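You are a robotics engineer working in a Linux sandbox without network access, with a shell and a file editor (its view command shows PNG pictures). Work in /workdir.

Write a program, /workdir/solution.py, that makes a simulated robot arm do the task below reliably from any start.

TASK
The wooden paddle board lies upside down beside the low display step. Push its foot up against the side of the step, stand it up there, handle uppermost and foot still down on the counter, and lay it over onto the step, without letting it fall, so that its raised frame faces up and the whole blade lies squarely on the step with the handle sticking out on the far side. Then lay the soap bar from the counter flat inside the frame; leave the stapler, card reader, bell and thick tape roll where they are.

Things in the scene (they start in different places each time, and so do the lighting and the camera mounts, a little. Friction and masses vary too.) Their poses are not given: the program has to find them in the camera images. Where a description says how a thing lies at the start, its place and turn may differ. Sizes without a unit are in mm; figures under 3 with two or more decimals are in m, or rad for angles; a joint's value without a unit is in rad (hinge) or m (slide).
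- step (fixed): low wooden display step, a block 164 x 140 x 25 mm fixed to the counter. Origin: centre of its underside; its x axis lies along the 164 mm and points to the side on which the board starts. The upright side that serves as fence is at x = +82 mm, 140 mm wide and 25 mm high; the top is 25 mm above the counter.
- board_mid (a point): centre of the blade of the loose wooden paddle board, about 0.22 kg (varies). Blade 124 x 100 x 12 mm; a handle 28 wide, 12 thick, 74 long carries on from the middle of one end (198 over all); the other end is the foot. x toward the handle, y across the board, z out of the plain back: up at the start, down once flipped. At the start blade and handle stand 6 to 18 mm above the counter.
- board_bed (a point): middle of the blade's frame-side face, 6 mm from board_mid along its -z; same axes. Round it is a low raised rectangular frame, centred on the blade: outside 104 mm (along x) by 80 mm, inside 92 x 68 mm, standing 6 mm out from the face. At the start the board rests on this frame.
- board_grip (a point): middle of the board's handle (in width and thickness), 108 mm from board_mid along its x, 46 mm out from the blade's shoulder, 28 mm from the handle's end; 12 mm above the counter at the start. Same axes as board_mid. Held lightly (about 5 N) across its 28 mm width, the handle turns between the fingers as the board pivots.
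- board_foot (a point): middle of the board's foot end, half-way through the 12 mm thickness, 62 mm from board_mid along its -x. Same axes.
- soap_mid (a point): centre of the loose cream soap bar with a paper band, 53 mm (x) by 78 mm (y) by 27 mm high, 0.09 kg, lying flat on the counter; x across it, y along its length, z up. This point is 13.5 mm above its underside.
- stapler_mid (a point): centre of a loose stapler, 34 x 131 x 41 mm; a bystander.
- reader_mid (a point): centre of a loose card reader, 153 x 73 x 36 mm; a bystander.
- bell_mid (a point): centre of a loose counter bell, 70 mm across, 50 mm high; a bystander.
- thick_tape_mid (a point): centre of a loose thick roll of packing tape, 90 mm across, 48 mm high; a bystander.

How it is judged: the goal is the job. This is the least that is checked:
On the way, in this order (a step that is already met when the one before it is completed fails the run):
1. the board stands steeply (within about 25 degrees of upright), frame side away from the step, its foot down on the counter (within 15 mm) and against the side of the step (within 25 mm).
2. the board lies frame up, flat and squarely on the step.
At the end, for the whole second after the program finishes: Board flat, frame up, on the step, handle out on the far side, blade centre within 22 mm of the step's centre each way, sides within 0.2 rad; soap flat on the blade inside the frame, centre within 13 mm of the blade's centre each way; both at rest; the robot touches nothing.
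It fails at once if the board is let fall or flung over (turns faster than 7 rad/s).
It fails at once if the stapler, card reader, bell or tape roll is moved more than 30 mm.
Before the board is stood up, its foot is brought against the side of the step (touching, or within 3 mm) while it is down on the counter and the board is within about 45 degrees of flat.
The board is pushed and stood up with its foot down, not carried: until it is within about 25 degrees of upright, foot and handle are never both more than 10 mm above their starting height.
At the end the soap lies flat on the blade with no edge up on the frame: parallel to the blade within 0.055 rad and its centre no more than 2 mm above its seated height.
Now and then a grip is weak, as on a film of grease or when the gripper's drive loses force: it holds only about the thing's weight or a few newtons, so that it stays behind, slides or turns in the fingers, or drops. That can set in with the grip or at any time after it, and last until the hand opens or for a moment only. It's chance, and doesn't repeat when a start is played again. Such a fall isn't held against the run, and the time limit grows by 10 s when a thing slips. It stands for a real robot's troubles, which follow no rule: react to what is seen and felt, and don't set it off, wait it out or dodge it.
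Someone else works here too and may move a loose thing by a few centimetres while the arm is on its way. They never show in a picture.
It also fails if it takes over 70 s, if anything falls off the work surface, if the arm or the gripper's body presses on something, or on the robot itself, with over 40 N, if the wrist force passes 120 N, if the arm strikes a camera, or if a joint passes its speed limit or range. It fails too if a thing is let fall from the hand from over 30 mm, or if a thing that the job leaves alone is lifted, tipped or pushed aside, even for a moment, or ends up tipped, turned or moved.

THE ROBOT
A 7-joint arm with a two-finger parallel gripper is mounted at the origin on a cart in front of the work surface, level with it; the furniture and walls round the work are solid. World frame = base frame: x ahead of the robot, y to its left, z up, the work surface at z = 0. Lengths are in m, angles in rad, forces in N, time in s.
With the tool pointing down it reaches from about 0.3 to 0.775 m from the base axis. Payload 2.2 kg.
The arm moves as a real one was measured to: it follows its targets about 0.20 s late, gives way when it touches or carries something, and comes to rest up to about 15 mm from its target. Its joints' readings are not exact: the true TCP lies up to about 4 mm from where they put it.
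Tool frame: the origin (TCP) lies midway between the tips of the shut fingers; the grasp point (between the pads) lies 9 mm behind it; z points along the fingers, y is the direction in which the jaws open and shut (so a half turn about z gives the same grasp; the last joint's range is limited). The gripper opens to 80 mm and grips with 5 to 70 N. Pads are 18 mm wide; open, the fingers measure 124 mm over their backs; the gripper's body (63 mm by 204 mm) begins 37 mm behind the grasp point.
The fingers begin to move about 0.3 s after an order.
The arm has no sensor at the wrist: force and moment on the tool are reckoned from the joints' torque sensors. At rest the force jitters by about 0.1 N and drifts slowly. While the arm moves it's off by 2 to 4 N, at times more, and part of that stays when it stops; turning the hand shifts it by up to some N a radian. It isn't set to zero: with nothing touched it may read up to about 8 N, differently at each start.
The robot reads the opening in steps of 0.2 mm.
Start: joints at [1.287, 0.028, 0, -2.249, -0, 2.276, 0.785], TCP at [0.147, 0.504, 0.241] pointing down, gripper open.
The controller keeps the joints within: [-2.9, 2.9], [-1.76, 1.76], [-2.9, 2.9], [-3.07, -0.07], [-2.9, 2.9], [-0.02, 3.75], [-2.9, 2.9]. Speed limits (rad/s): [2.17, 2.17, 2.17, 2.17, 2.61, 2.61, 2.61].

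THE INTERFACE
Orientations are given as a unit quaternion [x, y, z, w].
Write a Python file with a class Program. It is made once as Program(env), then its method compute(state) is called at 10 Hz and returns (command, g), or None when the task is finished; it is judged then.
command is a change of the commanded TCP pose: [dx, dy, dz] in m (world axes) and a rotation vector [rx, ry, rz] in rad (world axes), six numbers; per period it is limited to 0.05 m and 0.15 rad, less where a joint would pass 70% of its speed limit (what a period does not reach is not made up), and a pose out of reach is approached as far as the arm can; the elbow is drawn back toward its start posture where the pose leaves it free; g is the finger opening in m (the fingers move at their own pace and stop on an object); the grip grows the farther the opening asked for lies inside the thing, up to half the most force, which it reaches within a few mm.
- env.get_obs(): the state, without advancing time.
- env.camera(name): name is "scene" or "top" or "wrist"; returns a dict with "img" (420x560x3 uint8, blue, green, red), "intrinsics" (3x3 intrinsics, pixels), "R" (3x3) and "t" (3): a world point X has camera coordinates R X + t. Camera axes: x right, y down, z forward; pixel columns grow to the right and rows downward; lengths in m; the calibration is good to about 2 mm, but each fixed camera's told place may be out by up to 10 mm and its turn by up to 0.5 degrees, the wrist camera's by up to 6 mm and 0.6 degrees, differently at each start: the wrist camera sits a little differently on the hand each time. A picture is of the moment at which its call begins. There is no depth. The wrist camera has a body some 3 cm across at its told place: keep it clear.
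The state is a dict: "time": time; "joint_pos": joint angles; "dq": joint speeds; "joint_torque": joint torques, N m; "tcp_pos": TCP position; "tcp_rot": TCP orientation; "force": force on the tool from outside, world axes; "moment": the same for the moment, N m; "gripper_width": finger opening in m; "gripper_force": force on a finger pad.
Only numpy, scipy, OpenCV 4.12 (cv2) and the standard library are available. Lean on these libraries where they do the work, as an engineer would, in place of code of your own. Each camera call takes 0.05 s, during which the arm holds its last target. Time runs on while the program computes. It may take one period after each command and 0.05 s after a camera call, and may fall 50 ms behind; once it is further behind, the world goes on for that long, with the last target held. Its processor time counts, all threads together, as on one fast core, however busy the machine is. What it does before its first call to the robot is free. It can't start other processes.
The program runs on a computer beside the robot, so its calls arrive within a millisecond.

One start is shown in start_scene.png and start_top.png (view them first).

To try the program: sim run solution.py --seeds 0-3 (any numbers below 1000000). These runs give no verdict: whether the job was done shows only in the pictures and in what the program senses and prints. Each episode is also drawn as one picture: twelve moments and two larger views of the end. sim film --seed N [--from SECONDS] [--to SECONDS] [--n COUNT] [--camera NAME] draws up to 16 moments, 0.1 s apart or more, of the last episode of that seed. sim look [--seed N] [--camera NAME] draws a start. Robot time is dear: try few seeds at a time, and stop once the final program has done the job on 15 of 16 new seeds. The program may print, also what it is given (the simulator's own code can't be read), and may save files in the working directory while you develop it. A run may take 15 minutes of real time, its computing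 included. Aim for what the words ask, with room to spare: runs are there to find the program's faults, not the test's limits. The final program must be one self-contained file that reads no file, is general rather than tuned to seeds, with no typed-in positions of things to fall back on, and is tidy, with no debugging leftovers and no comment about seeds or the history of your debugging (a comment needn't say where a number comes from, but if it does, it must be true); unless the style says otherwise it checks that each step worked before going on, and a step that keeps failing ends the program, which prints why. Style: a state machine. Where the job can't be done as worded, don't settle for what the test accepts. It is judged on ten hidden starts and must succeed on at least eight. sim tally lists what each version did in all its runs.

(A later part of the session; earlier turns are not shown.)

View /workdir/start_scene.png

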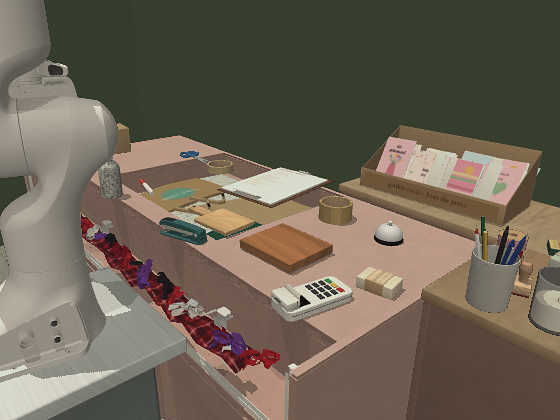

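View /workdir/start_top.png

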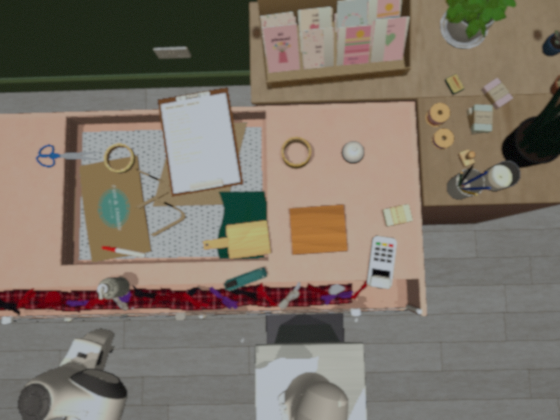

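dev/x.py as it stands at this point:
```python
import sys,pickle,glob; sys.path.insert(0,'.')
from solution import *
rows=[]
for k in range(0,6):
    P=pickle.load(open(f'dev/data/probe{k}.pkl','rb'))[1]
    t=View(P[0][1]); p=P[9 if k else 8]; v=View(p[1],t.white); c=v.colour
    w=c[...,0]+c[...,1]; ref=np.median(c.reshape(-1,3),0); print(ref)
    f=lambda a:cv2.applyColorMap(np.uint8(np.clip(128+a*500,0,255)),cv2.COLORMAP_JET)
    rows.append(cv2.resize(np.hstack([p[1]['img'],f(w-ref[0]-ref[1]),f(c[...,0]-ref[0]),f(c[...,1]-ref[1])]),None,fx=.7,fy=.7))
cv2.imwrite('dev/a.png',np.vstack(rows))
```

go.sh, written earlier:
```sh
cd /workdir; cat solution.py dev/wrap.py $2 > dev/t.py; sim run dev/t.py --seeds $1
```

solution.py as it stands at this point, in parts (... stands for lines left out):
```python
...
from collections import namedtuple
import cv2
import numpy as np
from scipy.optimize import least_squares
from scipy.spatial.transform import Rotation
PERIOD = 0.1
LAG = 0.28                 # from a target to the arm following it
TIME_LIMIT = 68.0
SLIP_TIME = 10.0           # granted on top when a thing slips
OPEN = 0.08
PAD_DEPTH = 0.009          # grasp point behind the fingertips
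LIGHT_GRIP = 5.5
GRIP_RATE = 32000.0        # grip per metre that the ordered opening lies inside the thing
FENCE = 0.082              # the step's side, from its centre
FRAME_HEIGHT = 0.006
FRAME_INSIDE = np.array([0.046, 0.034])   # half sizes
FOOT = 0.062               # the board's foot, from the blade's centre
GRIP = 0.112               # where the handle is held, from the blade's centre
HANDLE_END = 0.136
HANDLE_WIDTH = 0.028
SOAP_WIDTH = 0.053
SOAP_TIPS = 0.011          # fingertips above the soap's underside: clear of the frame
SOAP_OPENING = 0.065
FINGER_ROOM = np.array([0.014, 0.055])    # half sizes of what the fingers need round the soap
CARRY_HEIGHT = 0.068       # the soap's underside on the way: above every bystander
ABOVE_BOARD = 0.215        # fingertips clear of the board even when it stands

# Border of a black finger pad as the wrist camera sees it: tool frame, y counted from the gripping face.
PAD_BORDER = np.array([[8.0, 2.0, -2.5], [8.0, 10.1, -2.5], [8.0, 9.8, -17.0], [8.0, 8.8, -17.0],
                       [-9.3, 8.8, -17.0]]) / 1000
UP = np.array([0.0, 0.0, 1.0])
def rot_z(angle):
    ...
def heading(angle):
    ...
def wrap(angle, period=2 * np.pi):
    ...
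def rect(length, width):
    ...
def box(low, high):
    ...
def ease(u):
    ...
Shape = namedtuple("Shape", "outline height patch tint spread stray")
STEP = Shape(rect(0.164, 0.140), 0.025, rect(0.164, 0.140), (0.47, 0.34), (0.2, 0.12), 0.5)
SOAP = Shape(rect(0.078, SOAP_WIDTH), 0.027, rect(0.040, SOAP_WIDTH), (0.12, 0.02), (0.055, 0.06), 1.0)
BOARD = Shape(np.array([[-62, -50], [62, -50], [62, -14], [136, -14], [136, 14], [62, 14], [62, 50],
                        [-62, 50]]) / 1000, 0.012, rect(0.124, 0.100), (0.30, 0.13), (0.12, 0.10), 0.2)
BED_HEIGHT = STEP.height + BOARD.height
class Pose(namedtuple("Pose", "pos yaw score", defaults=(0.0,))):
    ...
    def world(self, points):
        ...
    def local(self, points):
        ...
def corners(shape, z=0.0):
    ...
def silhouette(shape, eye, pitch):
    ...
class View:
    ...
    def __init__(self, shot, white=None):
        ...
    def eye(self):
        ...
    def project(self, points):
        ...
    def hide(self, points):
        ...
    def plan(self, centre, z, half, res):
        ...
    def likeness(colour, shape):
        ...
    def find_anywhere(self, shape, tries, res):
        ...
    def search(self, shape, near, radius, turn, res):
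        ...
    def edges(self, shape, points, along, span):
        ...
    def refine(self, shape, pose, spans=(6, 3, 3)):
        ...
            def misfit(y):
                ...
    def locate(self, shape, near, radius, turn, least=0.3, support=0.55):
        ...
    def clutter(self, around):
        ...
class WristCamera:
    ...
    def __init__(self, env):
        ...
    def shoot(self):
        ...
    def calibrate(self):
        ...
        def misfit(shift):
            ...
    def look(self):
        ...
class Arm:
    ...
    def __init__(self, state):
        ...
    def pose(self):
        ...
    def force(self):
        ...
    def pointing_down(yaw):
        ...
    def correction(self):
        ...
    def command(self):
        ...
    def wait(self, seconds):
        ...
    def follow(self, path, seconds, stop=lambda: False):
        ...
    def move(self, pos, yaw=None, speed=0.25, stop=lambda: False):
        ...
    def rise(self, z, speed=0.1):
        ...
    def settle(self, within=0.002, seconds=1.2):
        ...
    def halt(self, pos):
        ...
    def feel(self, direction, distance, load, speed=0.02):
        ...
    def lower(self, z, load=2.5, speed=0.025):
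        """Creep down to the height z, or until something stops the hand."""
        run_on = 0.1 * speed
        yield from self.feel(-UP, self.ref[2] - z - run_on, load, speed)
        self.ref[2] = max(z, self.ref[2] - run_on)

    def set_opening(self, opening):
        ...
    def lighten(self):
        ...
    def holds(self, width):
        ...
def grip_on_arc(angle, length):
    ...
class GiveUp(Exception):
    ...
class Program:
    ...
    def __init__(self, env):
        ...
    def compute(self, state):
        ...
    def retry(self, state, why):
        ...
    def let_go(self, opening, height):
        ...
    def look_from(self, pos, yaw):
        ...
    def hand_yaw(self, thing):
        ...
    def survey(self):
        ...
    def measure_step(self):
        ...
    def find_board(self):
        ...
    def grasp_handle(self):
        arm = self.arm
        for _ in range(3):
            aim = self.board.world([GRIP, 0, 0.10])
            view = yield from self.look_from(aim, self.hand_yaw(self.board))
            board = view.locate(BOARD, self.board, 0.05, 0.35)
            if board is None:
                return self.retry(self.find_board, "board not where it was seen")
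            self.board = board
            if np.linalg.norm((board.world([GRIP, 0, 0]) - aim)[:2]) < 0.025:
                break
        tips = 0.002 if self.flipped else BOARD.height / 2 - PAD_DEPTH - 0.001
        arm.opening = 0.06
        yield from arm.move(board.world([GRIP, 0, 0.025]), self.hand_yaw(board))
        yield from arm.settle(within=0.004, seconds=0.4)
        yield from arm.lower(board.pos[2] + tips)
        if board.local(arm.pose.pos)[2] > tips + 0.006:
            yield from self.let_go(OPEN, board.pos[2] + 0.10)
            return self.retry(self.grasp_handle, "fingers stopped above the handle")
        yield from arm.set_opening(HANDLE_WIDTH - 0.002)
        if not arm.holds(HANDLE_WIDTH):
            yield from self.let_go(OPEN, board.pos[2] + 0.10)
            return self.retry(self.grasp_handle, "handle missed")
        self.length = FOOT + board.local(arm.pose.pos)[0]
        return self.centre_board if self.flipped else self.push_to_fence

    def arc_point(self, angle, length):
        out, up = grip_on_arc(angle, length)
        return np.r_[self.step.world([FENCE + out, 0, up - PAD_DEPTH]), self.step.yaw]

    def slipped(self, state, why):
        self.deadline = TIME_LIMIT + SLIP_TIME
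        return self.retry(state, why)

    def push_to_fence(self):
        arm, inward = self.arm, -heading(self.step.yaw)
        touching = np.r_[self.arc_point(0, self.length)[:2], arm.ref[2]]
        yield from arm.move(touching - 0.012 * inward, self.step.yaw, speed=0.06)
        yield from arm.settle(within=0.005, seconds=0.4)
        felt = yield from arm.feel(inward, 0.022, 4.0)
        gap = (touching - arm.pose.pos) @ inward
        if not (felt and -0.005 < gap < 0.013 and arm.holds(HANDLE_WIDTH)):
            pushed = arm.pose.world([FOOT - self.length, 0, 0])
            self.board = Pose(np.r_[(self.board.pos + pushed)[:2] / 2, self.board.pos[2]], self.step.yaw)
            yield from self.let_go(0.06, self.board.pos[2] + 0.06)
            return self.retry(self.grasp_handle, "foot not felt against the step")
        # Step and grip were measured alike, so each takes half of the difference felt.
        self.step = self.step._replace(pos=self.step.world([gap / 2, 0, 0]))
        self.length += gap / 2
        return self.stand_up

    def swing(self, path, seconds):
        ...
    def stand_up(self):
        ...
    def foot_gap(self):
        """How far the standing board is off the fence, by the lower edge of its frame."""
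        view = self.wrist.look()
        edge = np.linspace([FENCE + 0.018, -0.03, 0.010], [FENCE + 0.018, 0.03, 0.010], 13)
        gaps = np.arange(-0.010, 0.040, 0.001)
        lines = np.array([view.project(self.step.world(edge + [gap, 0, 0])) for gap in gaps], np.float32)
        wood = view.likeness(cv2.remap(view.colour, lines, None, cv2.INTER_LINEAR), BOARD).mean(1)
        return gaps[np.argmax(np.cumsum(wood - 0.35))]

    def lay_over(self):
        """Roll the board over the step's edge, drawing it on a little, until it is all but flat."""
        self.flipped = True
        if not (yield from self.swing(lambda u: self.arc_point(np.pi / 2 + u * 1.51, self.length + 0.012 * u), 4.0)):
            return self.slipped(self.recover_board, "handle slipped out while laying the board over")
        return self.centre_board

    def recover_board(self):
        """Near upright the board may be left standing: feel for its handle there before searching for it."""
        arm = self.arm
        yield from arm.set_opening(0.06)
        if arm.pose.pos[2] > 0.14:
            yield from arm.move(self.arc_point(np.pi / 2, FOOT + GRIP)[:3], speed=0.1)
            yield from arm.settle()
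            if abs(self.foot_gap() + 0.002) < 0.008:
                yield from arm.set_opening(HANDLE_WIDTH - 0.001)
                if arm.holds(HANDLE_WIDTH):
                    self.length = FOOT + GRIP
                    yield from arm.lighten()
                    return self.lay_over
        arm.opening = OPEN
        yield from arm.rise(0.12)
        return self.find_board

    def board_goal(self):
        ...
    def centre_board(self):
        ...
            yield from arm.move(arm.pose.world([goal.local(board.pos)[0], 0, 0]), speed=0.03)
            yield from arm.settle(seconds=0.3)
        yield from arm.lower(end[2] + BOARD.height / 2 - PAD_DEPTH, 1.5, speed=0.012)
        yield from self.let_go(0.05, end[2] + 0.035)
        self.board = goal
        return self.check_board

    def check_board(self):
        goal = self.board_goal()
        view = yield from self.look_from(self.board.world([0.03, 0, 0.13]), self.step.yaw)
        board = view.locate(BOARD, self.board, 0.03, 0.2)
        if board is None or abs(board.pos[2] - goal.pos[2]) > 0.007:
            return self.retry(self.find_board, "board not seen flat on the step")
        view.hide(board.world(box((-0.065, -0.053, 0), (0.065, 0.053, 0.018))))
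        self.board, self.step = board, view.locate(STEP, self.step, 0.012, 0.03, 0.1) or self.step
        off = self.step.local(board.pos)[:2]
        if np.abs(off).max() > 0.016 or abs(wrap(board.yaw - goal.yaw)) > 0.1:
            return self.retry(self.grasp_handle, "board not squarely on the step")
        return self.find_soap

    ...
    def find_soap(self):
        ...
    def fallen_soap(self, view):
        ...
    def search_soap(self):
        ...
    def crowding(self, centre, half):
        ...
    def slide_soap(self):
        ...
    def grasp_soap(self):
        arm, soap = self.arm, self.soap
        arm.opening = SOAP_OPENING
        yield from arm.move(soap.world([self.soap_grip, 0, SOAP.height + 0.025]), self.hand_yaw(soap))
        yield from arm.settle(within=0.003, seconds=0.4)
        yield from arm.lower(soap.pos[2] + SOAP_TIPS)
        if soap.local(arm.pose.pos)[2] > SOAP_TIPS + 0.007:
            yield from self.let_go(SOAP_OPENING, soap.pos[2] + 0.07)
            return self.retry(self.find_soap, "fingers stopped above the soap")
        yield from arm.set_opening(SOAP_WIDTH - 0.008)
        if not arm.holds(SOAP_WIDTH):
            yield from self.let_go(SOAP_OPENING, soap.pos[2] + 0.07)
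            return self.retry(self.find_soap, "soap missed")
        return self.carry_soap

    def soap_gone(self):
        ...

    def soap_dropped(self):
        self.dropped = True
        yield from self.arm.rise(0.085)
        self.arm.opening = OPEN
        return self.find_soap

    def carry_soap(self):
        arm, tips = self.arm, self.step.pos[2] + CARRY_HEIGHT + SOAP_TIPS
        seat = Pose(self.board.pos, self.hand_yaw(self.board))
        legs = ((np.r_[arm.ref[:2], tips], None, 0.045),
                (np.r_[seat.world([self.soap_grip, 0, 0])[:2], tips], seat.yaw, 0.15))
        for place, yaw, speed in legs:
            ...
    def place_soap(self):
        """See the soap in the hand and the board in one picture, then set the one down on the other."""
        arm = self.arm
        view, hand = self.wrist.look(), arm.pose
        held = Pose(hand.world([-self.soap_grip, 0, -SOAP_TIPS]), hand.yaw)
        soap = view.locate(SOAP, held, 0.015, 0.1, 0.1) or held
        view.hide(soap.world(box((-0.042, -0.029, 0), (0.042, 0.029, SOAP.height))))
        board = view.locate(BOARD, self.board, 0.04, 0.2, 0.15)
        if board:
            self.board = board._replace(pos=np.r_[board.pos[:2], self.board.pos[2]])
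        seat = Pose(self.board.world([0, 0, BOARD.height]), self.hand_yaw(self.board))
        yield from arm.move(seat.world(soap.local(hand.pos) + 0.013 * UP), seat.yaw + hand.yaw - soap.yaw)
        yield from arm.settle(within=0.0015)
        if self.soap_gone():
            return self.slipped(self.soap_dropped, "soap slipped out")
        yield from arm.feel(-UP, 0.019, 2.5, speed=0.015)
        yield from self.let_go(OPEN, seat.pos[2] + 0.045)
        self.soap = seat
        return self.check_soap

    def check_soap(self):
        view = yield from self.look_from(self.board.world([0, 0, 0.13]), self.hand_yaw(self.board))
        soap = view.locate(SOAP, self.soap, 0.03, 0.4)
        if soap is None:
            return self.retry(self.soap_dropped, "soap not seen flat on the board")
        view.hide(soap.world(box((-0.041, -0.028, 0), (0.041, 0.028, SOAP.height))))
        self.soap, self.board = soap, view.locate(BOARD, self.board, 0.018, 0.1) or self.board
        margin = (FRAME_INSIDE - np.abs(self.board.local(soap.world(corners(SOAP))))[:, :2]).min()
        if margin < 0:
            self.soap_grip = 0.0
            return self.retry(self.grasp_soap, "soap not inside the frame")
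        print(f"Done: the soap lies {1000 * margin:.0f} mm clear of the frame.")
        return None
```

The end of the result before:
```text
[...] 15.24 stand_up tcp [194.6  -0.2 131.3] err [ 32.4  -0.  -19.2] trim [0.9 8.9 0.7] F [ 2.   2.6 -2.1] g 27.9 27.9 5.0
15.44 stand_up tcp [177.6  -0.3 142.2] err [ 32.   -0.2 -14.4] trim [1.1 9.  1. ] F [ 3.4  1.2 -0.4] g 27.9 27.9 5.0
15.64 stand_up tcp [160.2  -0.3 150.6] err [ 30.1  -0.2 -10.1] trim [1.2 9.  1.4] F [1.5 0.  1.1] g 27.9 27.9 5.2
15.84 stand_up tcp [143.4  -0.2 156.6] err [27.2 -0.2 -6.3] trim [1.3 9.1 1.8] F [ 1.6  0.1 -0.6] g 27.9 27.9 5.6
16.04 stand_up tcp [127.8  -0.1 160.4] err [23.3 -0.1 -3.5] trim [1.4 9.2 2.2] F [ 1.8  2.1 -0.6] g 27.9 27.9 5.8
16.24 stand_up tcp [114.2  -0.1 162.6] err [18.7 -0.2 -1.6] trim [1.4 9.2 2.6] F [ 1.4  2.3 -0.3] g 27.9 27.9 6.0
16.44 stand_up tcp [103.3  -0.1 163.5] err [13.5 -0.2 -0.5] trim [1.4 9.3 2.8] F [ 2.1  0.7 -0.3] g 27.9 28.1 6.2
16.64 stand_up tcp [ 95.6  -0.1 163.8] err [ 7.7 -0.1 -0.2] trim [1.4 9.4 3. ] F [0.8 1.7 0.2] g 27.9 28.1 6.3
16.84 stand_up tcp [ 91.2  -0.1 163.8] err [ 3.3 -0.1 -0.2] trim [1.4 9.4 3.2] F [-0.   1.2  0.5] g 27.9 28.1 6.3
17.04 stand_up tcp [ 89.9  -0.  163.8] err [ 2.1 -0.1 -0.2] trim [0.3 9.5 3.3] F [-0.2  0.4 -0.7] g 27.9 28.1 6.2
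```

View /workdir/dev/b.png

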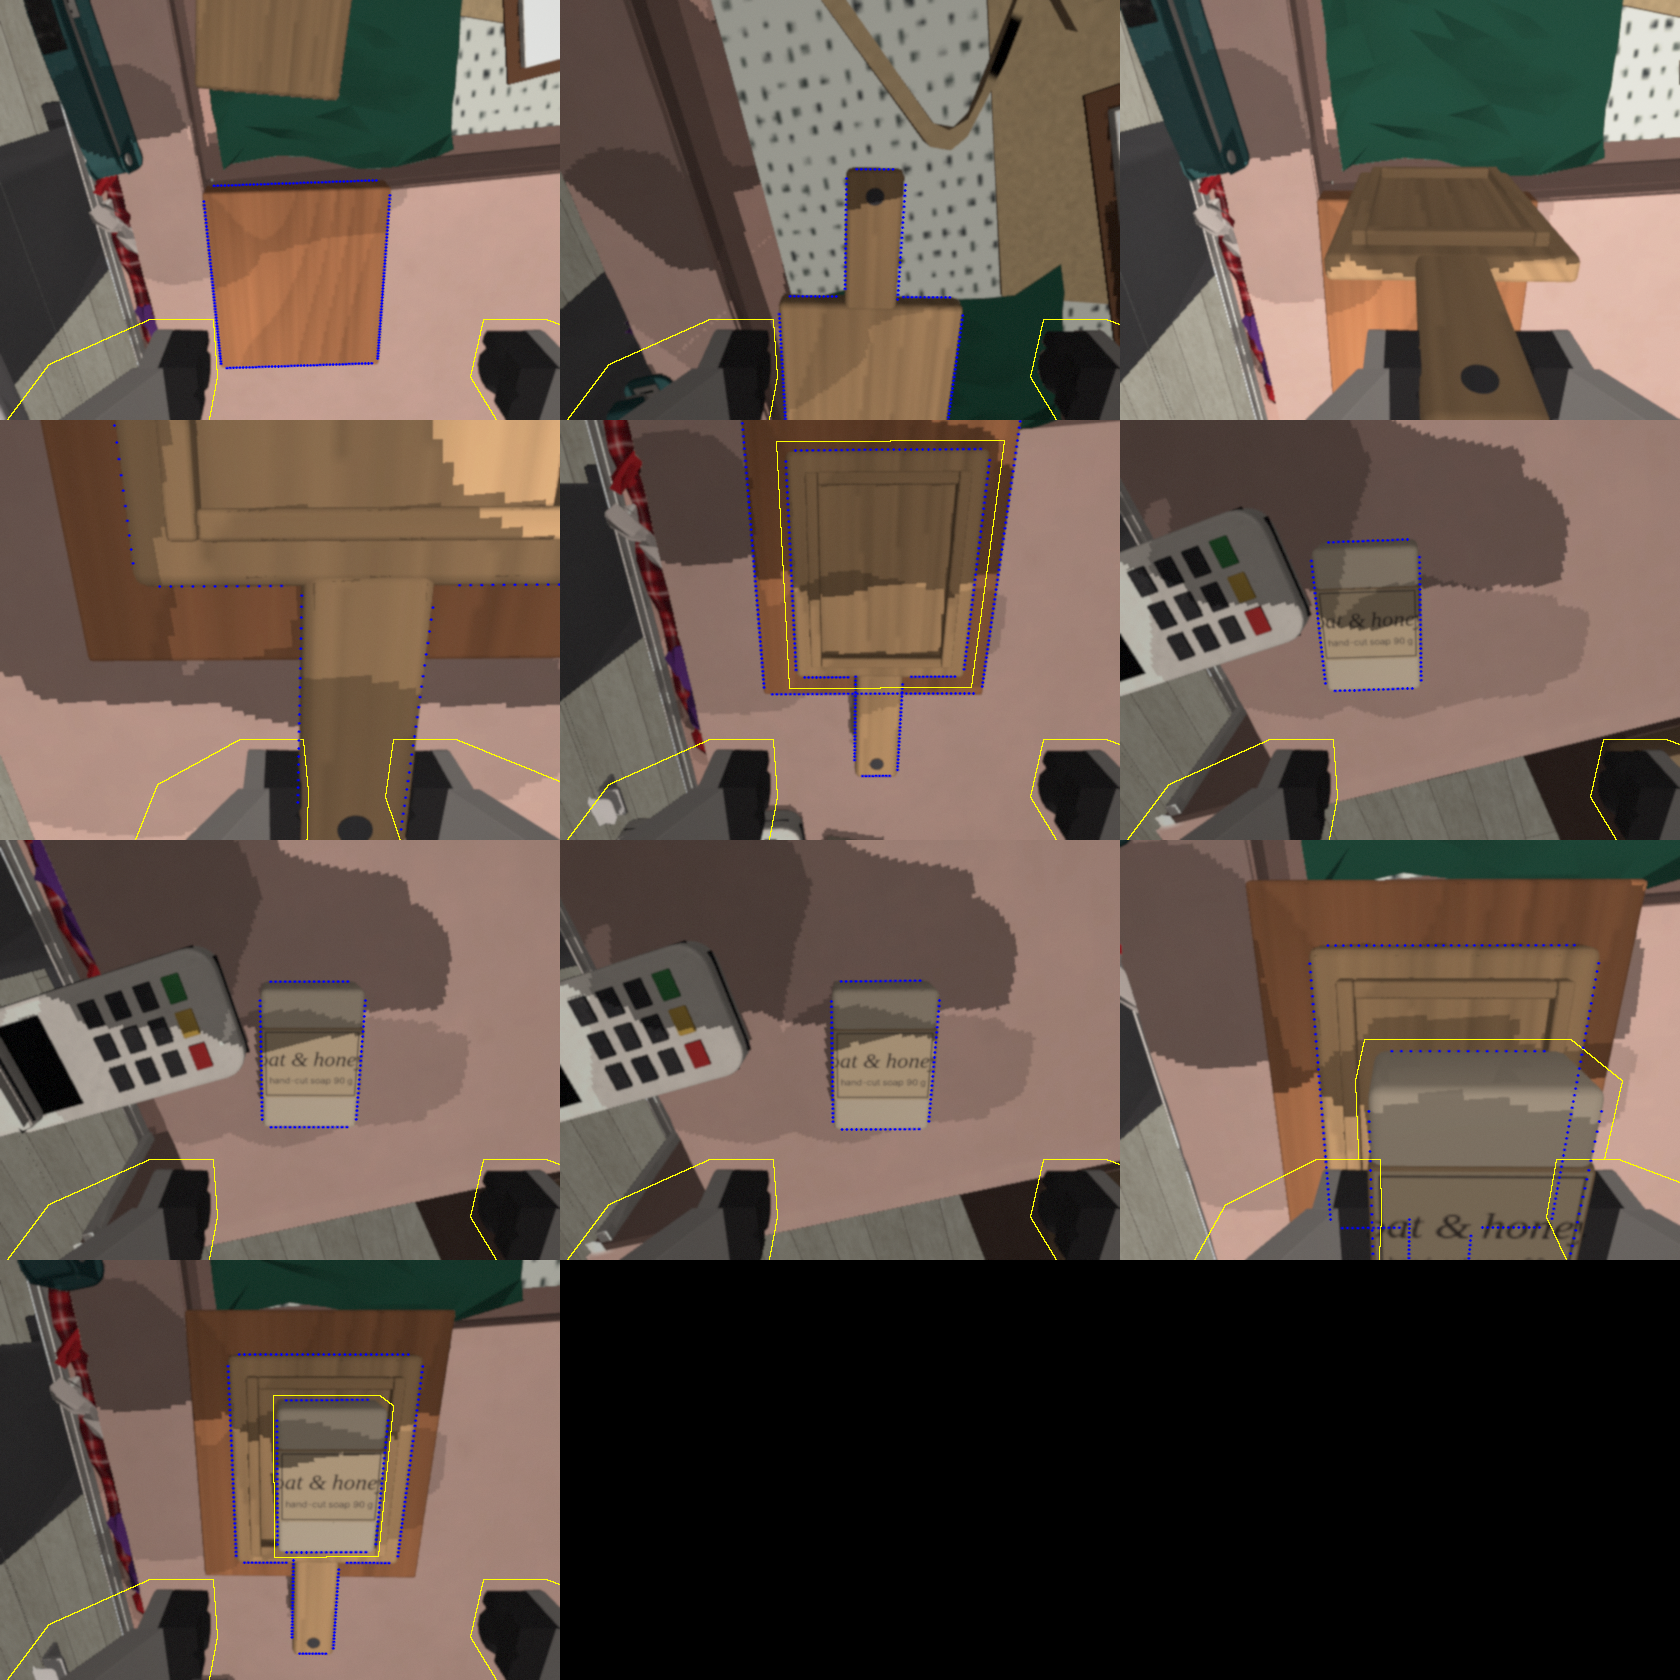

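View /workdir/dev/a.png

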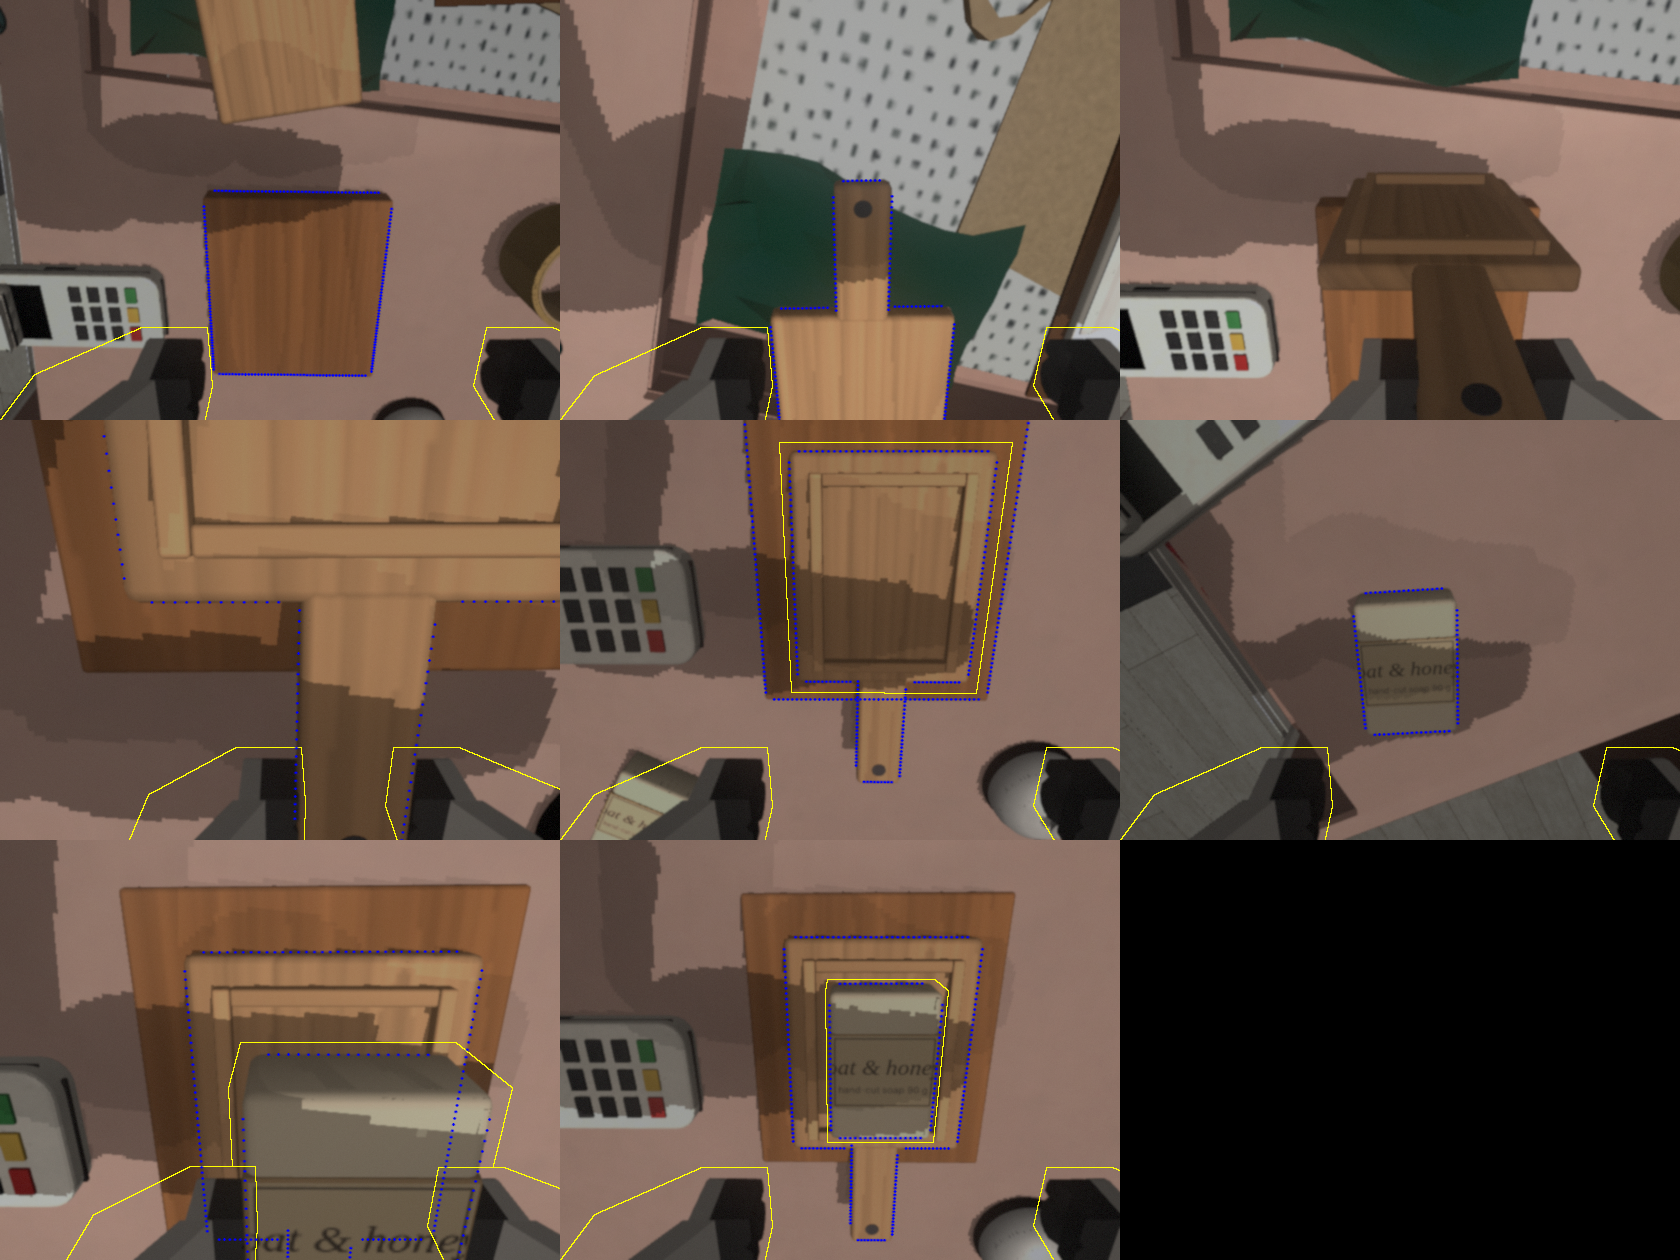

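```bash
cd /workdir && python3 - <<'E'
exec(open('/workdir/dev/ed.py').read())
between("        wood = view.likeness(cv2.remap","\n    def lay_over",'''        colour = cv2.remap(view.colour, lines, None, cv2.INTER_LINEAR)
        wood = ((colour[..., 0] > 0.12) & (colour[..., 1] > -0.03)).mean(1)
        return gaps[np.argmax(np.cumsum(wood - 0.5))]
''')
rep("run_on = 0.1 * speed","run_on = 0.15 * speed")
rep("SOAP_TIPS = 0.011 ","SOAP_TIPS = 0.012 ")
rep("arm.feel(-UP, 0.019, 2.5, speed=0.015)","arm.feel(-UP, 0.022, 2.5, speed=0.015)")
rep('''self.retry(self.grasp_handle, "foot not felt''','''self.slipped(self.grasp_handle, "foot not felt''')
rep('''self.retry(self.soap_dropped, "soap not seen''','''self.slipped(self.soap_dropped, "soap not seen''')
rep('''self.retry(self.grasp_soap, "soap not inside''','''self.slipped(self.grasp_soap, "soap not inside''')
rep('''self.retry(self.grasp_handle, "board not squarely on the step")
''','''self.slipped(self.grasp_handle, "board not squarely on the step")
''')
rep('''        off = self.step.local(board.pos)[:2]
        if np.abs(off).max() > 0.016 or abs(wrap(board.yaw - goal.yaw)) > 0.1:
''','''        if not self.board_in_place():
''')
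rep('''    def check_board(self):
        goal = self.board_goal()
''','''    def board_in_place(self):
        off = self.step.local(self.board.pos)[:2]
        return np.abs(off).max() < 0.016 and abs(wrap(self.board.yaw - self.step.yaw - np.pi)) < 0.1

    def check_board(self):
''')
rep("abs(board.pos[2] - goal.pos[2]) > 0.007","abs(self.step.local(board.pos)[2] - STEP.height) > 0.007")
rep('''        print(f"Done''','''        if not self.board_in_place():
            return self.retry(self.grasp_handle, "board moved while the soap was laid in")
        print(f"Done''')
rep("if abs(self.foot_gap() + 0.002) < 0.008:","if abs(self.foot_gap()) < 0.008:")
save()
E
cat > dev/x.py <<'E'
import sys,pickle,glob; sys.path.insert(0,'.')
from solution import *
np.set_printoptions(precision=2,suppress=True,linewidth=200)
class E:
    def get_obs(s): return s.p[2]
    def camera(s,n): return s.p[1]
for f in sorted(glob.glob('dev/data/run_*'))[1:]:
    R=pickle.load(open(f,'rb')); e=E(); e.p=R['pics'][1]; P=Program(e); w=P.wrist; w.white=View(R['pics'][0][1]).white; w.calibrate(); P.step=Pose(*R['step'])
    e.p=[p for p in R['pics'] if p[3]=='stand_up'][0]; v=w.look()
    c=[v.colour[int(y),int(x)] for x,y in v.project(P.step.world([[.092,0,.01],[.115,0,.01]]))]
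    print(f,P.foot_gap(),*c)
E
python3 dev/x.py
cat > dev/inj.py <<'E'
_Q=Program
class Program(_Q):
    def compute(s,st):
        r=super().compute(st)
        if r is None: return r
        if not hasattr(s,'inj'): s.inj={}; s.on=None
        nm=_NOW[1]; z=st['tcp_pos'][2]; c,g=r
        def trig(k,cond,gv):
            if k in FAULTS and k not in s.inj and cond: s.inj[k]=1; s.on=(gv,nm); print('INJECT',k,st['time'])
        trig('push',nm=='push_to_fence',0.0286)
        trig('low',nm=='stand_up' and s.arm.ref[2]>0.006+s.step.pos[2] and s.arm.light,0.031)
        trig('upright',nm=='lay_over',0.031)
        trig('flat',nm=='lay_over' and z<0.055,0.031)
        trig('behind',nm=='carry_soap',0.056)
        if s.on and g>s.on[0]: s.on=None
        if s.on and nm!=s.on[1] and s.on[0]>.05: s.on=None
        return c,(s.on[0] if s.on else g)
E
(echo "FAULTS=('push','flat')"; cat dev/inj.py) > dev/i1.py; (echo "FAULTS=('upright','behind')"; cat dev/inj.py) > dev/i2.py
bash dev/go.sh 3 dev/i1.py; bash dev/go.sh 4 dev/i2.py
```

```text
dev/data/run_19646_503.pkl -0.0010000000000000078 [ 0.16  0.19 -0.05] [-0.02  0.14 -0.07]
dev/data/run_19754_503.pkl -0.0010000000000000078 [ 0.15  0.19 -0.05] [-0.03  0.15 -0.07]
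dev/data/run_19755_541.pkl -8.673617379884035e-18 [ 0.18  0.19 -0.09] [ 0.1  -0.55 -0.17]
dev/data/run_19756_502.pkl -0.0010000000000000078 [ 0.21  0.19 -0.04] [-0.02  0.19 -0.08]
dev/data/run_19858_485.pkl -8.673617379884035e-18 [ 0.19  0.21 -0.15] [-0.01  0.19 -0.08]
dev/data/run_19861_524.pkl -0.0010000000000000078 [ 0.2   0.23 -0.1 ] [-0.02  0.16 -0.01]
dev/data/run_19864_571.pkl -0.0010000000000000078 [ 0.19  0.25 -0.14] [-0.02  0.17 -0.07]
dev/data/run_19866_471.pkl -0.0010000000000000078 [ 0.2   0.21 -0.07] [ 0.1  -0.73 -0.14]
seed 3: stopped at 70.00 s: out of time (70.0 s, 1.48 s of it while the program computed)
  peaks (forces smoothed over 0.04 s; joint_speed as a share of its limit): {'wrist_N': 11.59, 'joint_speed': 0.38}; upsets: ['soap was moved 25 mm at 27.4 s']
  printed:
      3.8 step [540.1254 -40.993  -0.3419] 1.595 sc 1.04 sup 1.00 d=[ 4.1254 3.007 -0.3419] 0.024
      5.6 board [535.9677 142.5402  7.851 ] 1.461 sc 0.59 sup 1.00 d=[-4.1577 5.5332 2.1929] -0.038
    INJECT push 9.1667
    13.7 s: foot not felt against the step; trying again.
      14.5 board [536.7855 127.8428  7.6425] 1.607 sc 0.72 sup 1.00 d=[ 0.4248 10.3908 -0.2085] 0.012
       25.4 foot gap -1 length 174.4 fence 2.7
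    INJECT flat 29.0583
      30.8 board NONE [530.116 -47.5168 30.2807] 4.737 sc 0.15 sup 0.54 d=[-9.9426 -9.2543 -2.3097] 0.001
      34.7 board [537.8497 -1.2768 25.2394] 4.749 sc 0.56 sup 1.00 d=[-2.2089 36.9857 0.5813] 0.012
      34.7 step [540.4169 -38.0412 -0.6428] 1.597 sc 0.61 sup 0.94 d=[ 0.3583 0.2213 -0.3009] 0.002
    34.7 s: board not squarely on the step; trying again.
      36.0 board [537.9009 -0.8228 24.8216] 4.750 sc 0.43 sup 1.00 d=[ 0.0512 0.454 -0.4178] 0.001
      40.6 board [530.1569 -46.8634 30.1708] 4.737 sc 0.19 sup 0.61 d=[-10.26  -8.8222  1.0688] -0.001
      45.5 board [542.4094 -28.0131 25.6443] 4.743 sc 0.78 sup 1.00 d=[ 1.9925 10.0281 1.2871] 0.005
      45.5 step [540.3842 -37.9439 -0.6468] 1.597 sc 0.58 sup 0.94 d=[-0.0327 0.0973 -0.004 ] 0.000
      47.4 soap [ 543.5011 -290.7556  -0.6155] -1.259 sc 0.72 sup 1.00 d=[-16.6243 26.2374 -0.2736] -0.002
      48.7 soap [ 543.6367 -291.2759  -0.8787] 1.881 sc 0.78 sup 1.00 d=[ 0.1357 -0.5203 -0.2633] -0.002
      56.2 soap [541.0225 -12.2336 69.5099] 1.601 sc 0.36 sup 0.85 d=[-0.1967 15.0131 2.0484] 0.000
      56.2 board [524.0185 -15.728  25.6561] 4.737 sc 0.21 sup 0.91 d=[-18.391  12.2851  0.0118] -0.006
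      61.8 soap [525.7021 -28.9256 41.5622] 1.612 sc 0.75 sup 0.84 d=[ 1.6837 -13.1976  3.9179] 0.017
      61.8 board [542.1339 -27.8861 26.3246] 4.745 sc 0.47 sup 1.00 d=[ 18.1154 -12.1581  0.6804] 0.008
    61.8 s: soap not inside the frame; trying again.
      67.3 soap [540.1206 -12.5216 70.3476] 1.603 sc 0.37 sup 0.93 d=[-0.1834 15.7516 0.8323] -0.009
      67.3 board [524.0255 -15.9004 26.3281] 4.738 sc 0.21 sup 0.91 d=[-18.1084 11.9856  0.0035] -0.007
seed 3 drawn, picture: /workdir/pics/film_16_3.png
1 run
seed 4: ran (69.49 s, 2.29 s of it while the program computed)
  peaks (forces smoothed over 0.04 s; joint_speed as a share of its limit): {'wrist_N': 10.35, 'joint_speed': 0.49}
  printed:
      3.6 step [503.1818  4.2728 -0.0468] 1.601 sc 1.03 sup 1.00 d=[11.1818 -7.7272 -0.0468] 0.030
      5.4 board [478.5931 193.8596  8.238 ] 1.676 sc 0.61 sup 1.00 d=[-0.5886 7.5869 2.2848] 0.034
       16.0 foot gap -1 length 175.5 fence 3.3
    INJECT upright 16.0417
    17.1 s: handle slipped out while laying the board over; trying again.
       19.8 foot gap 39 length 175.5 fence 3.3
      21.2 board NONE [518.2538 36.1797 24.5966] 4.747 sc 0.07 sup 0.34 d=[16.0854 -1.3508 -0.3566] 0.004
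      23.1 board [500.1343 163.0674  7.3727] 1.603 sc 0.95 sup 1.00 d=[ 1.9252 -4.4028 1.4194] 0.002
      24.6 board [498.6693 164.3902  7.835 ] 1.604 sc 0.69 sup 1.00 d=[-1.465  1.3228 0.4623] 0.001
       35.4 foot gap -2 length 172.8 fence 4.4
      40.5 board [503.8407 17.6427 33.6332] 4.744 sc 0.20 sup 0.95 d=[0.7928 8.9767 1.4216] 0.001
      45.1 board [504.7236  6.366  25.4206] 4.749 sc 0.86 sup 1.00 d=[ 1.6757 -2.3   0.4674] 0.006
      45.1 step [502.4527  6.9364 -0.381 ] 1.603 sc 0.53 sup 0.94 d=[-0.5952 -1.7295 -0.3342] 0.001
      47.0 soap [ 565.6895 -289.2015  -1.4537] -0.949 sc 0.63 sup 1.00 d=[ 2.5077 1.5257 -1.4069] -0.007
    INJECT behind 50.6833
    51.4 s: soap slipped out; trying again.
      53.2 soap [ 577.9661 -292.5514  -1.3345] 2.356 sc 0.57 sup 1.00 d=[ 8.7106 -2.5336 -0.9536] 0.166
      53.2 soap [ 577.8594 -292.4644  -1.1442] 2.351 sc 0.39 sup 0.94 d=[ 8.6039 -2.4466 -14.7632] 0.162
      53.2 soap NONE [ 561.6667 -283.0494  25.723 ] 2.359 sc 0.31 sup 0.52 d=[-7.5889 6.9684 -0.896 ] 0.169
      53.2 soap NONE [ 558.2192 -352.0898  39.7505] 3.219 sc 0.31 sup 0.27 d=[-11.0363 -62.0721  0.1315] 1.029
      62.3 soap [502.3147  9.431  68.6863] 1.602 sc 0.28 sup 0.91 d=[-0.3586 3.3502 -0.3585] -0.001
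      62.3 board [504.1969  7.7972 24.9683] 4.748 sc 0.28 sup 1.00 d=[-0.5267 1.4312 -0.4523] -0.001
      68.0 soap [505.9188  5.653  34.3307] 1.610 sc 0.68 sup 1.00 d=[ 1.7219 -2.1442 -3.0899] 0.004
      68.0 board [504.7593  6.3199 25.6394] 4.748 sc 0.66 sup 0.99 d=[ 0.5624 -1.4773 0.2188] 0.000
    Done: the soap lies 6 mm clear of the frame.
    measure_step@0.0 grasp_handle@3.6 push_to_fence@8.8 stand_up@11.0 lay_over@16.0 recover_board@17.1 find_board@19.8 grasp_handle@23.1 push_to_fence@28.1 stand_up@30.4 lay_over@35.4 centre_board@39.5 check_board@43.6 find_soap@45.1 grasp_soap@47.0 carry_soap@50.7 soap_dropped@51.4 find_soap@52.1 grasp_soap@53.2 carry_soap@57.8 place_soap@62.3 check_soap@66.7 end@68.0
    tag 20073_502 board in step [-0.6899 -2.2857 26.0204] 0.004 soap in board [0.7076 1.1351 8.6913] 0.004
seed 4 drawn, picture: /workdir/pics/film_17_4.png
1 run
```

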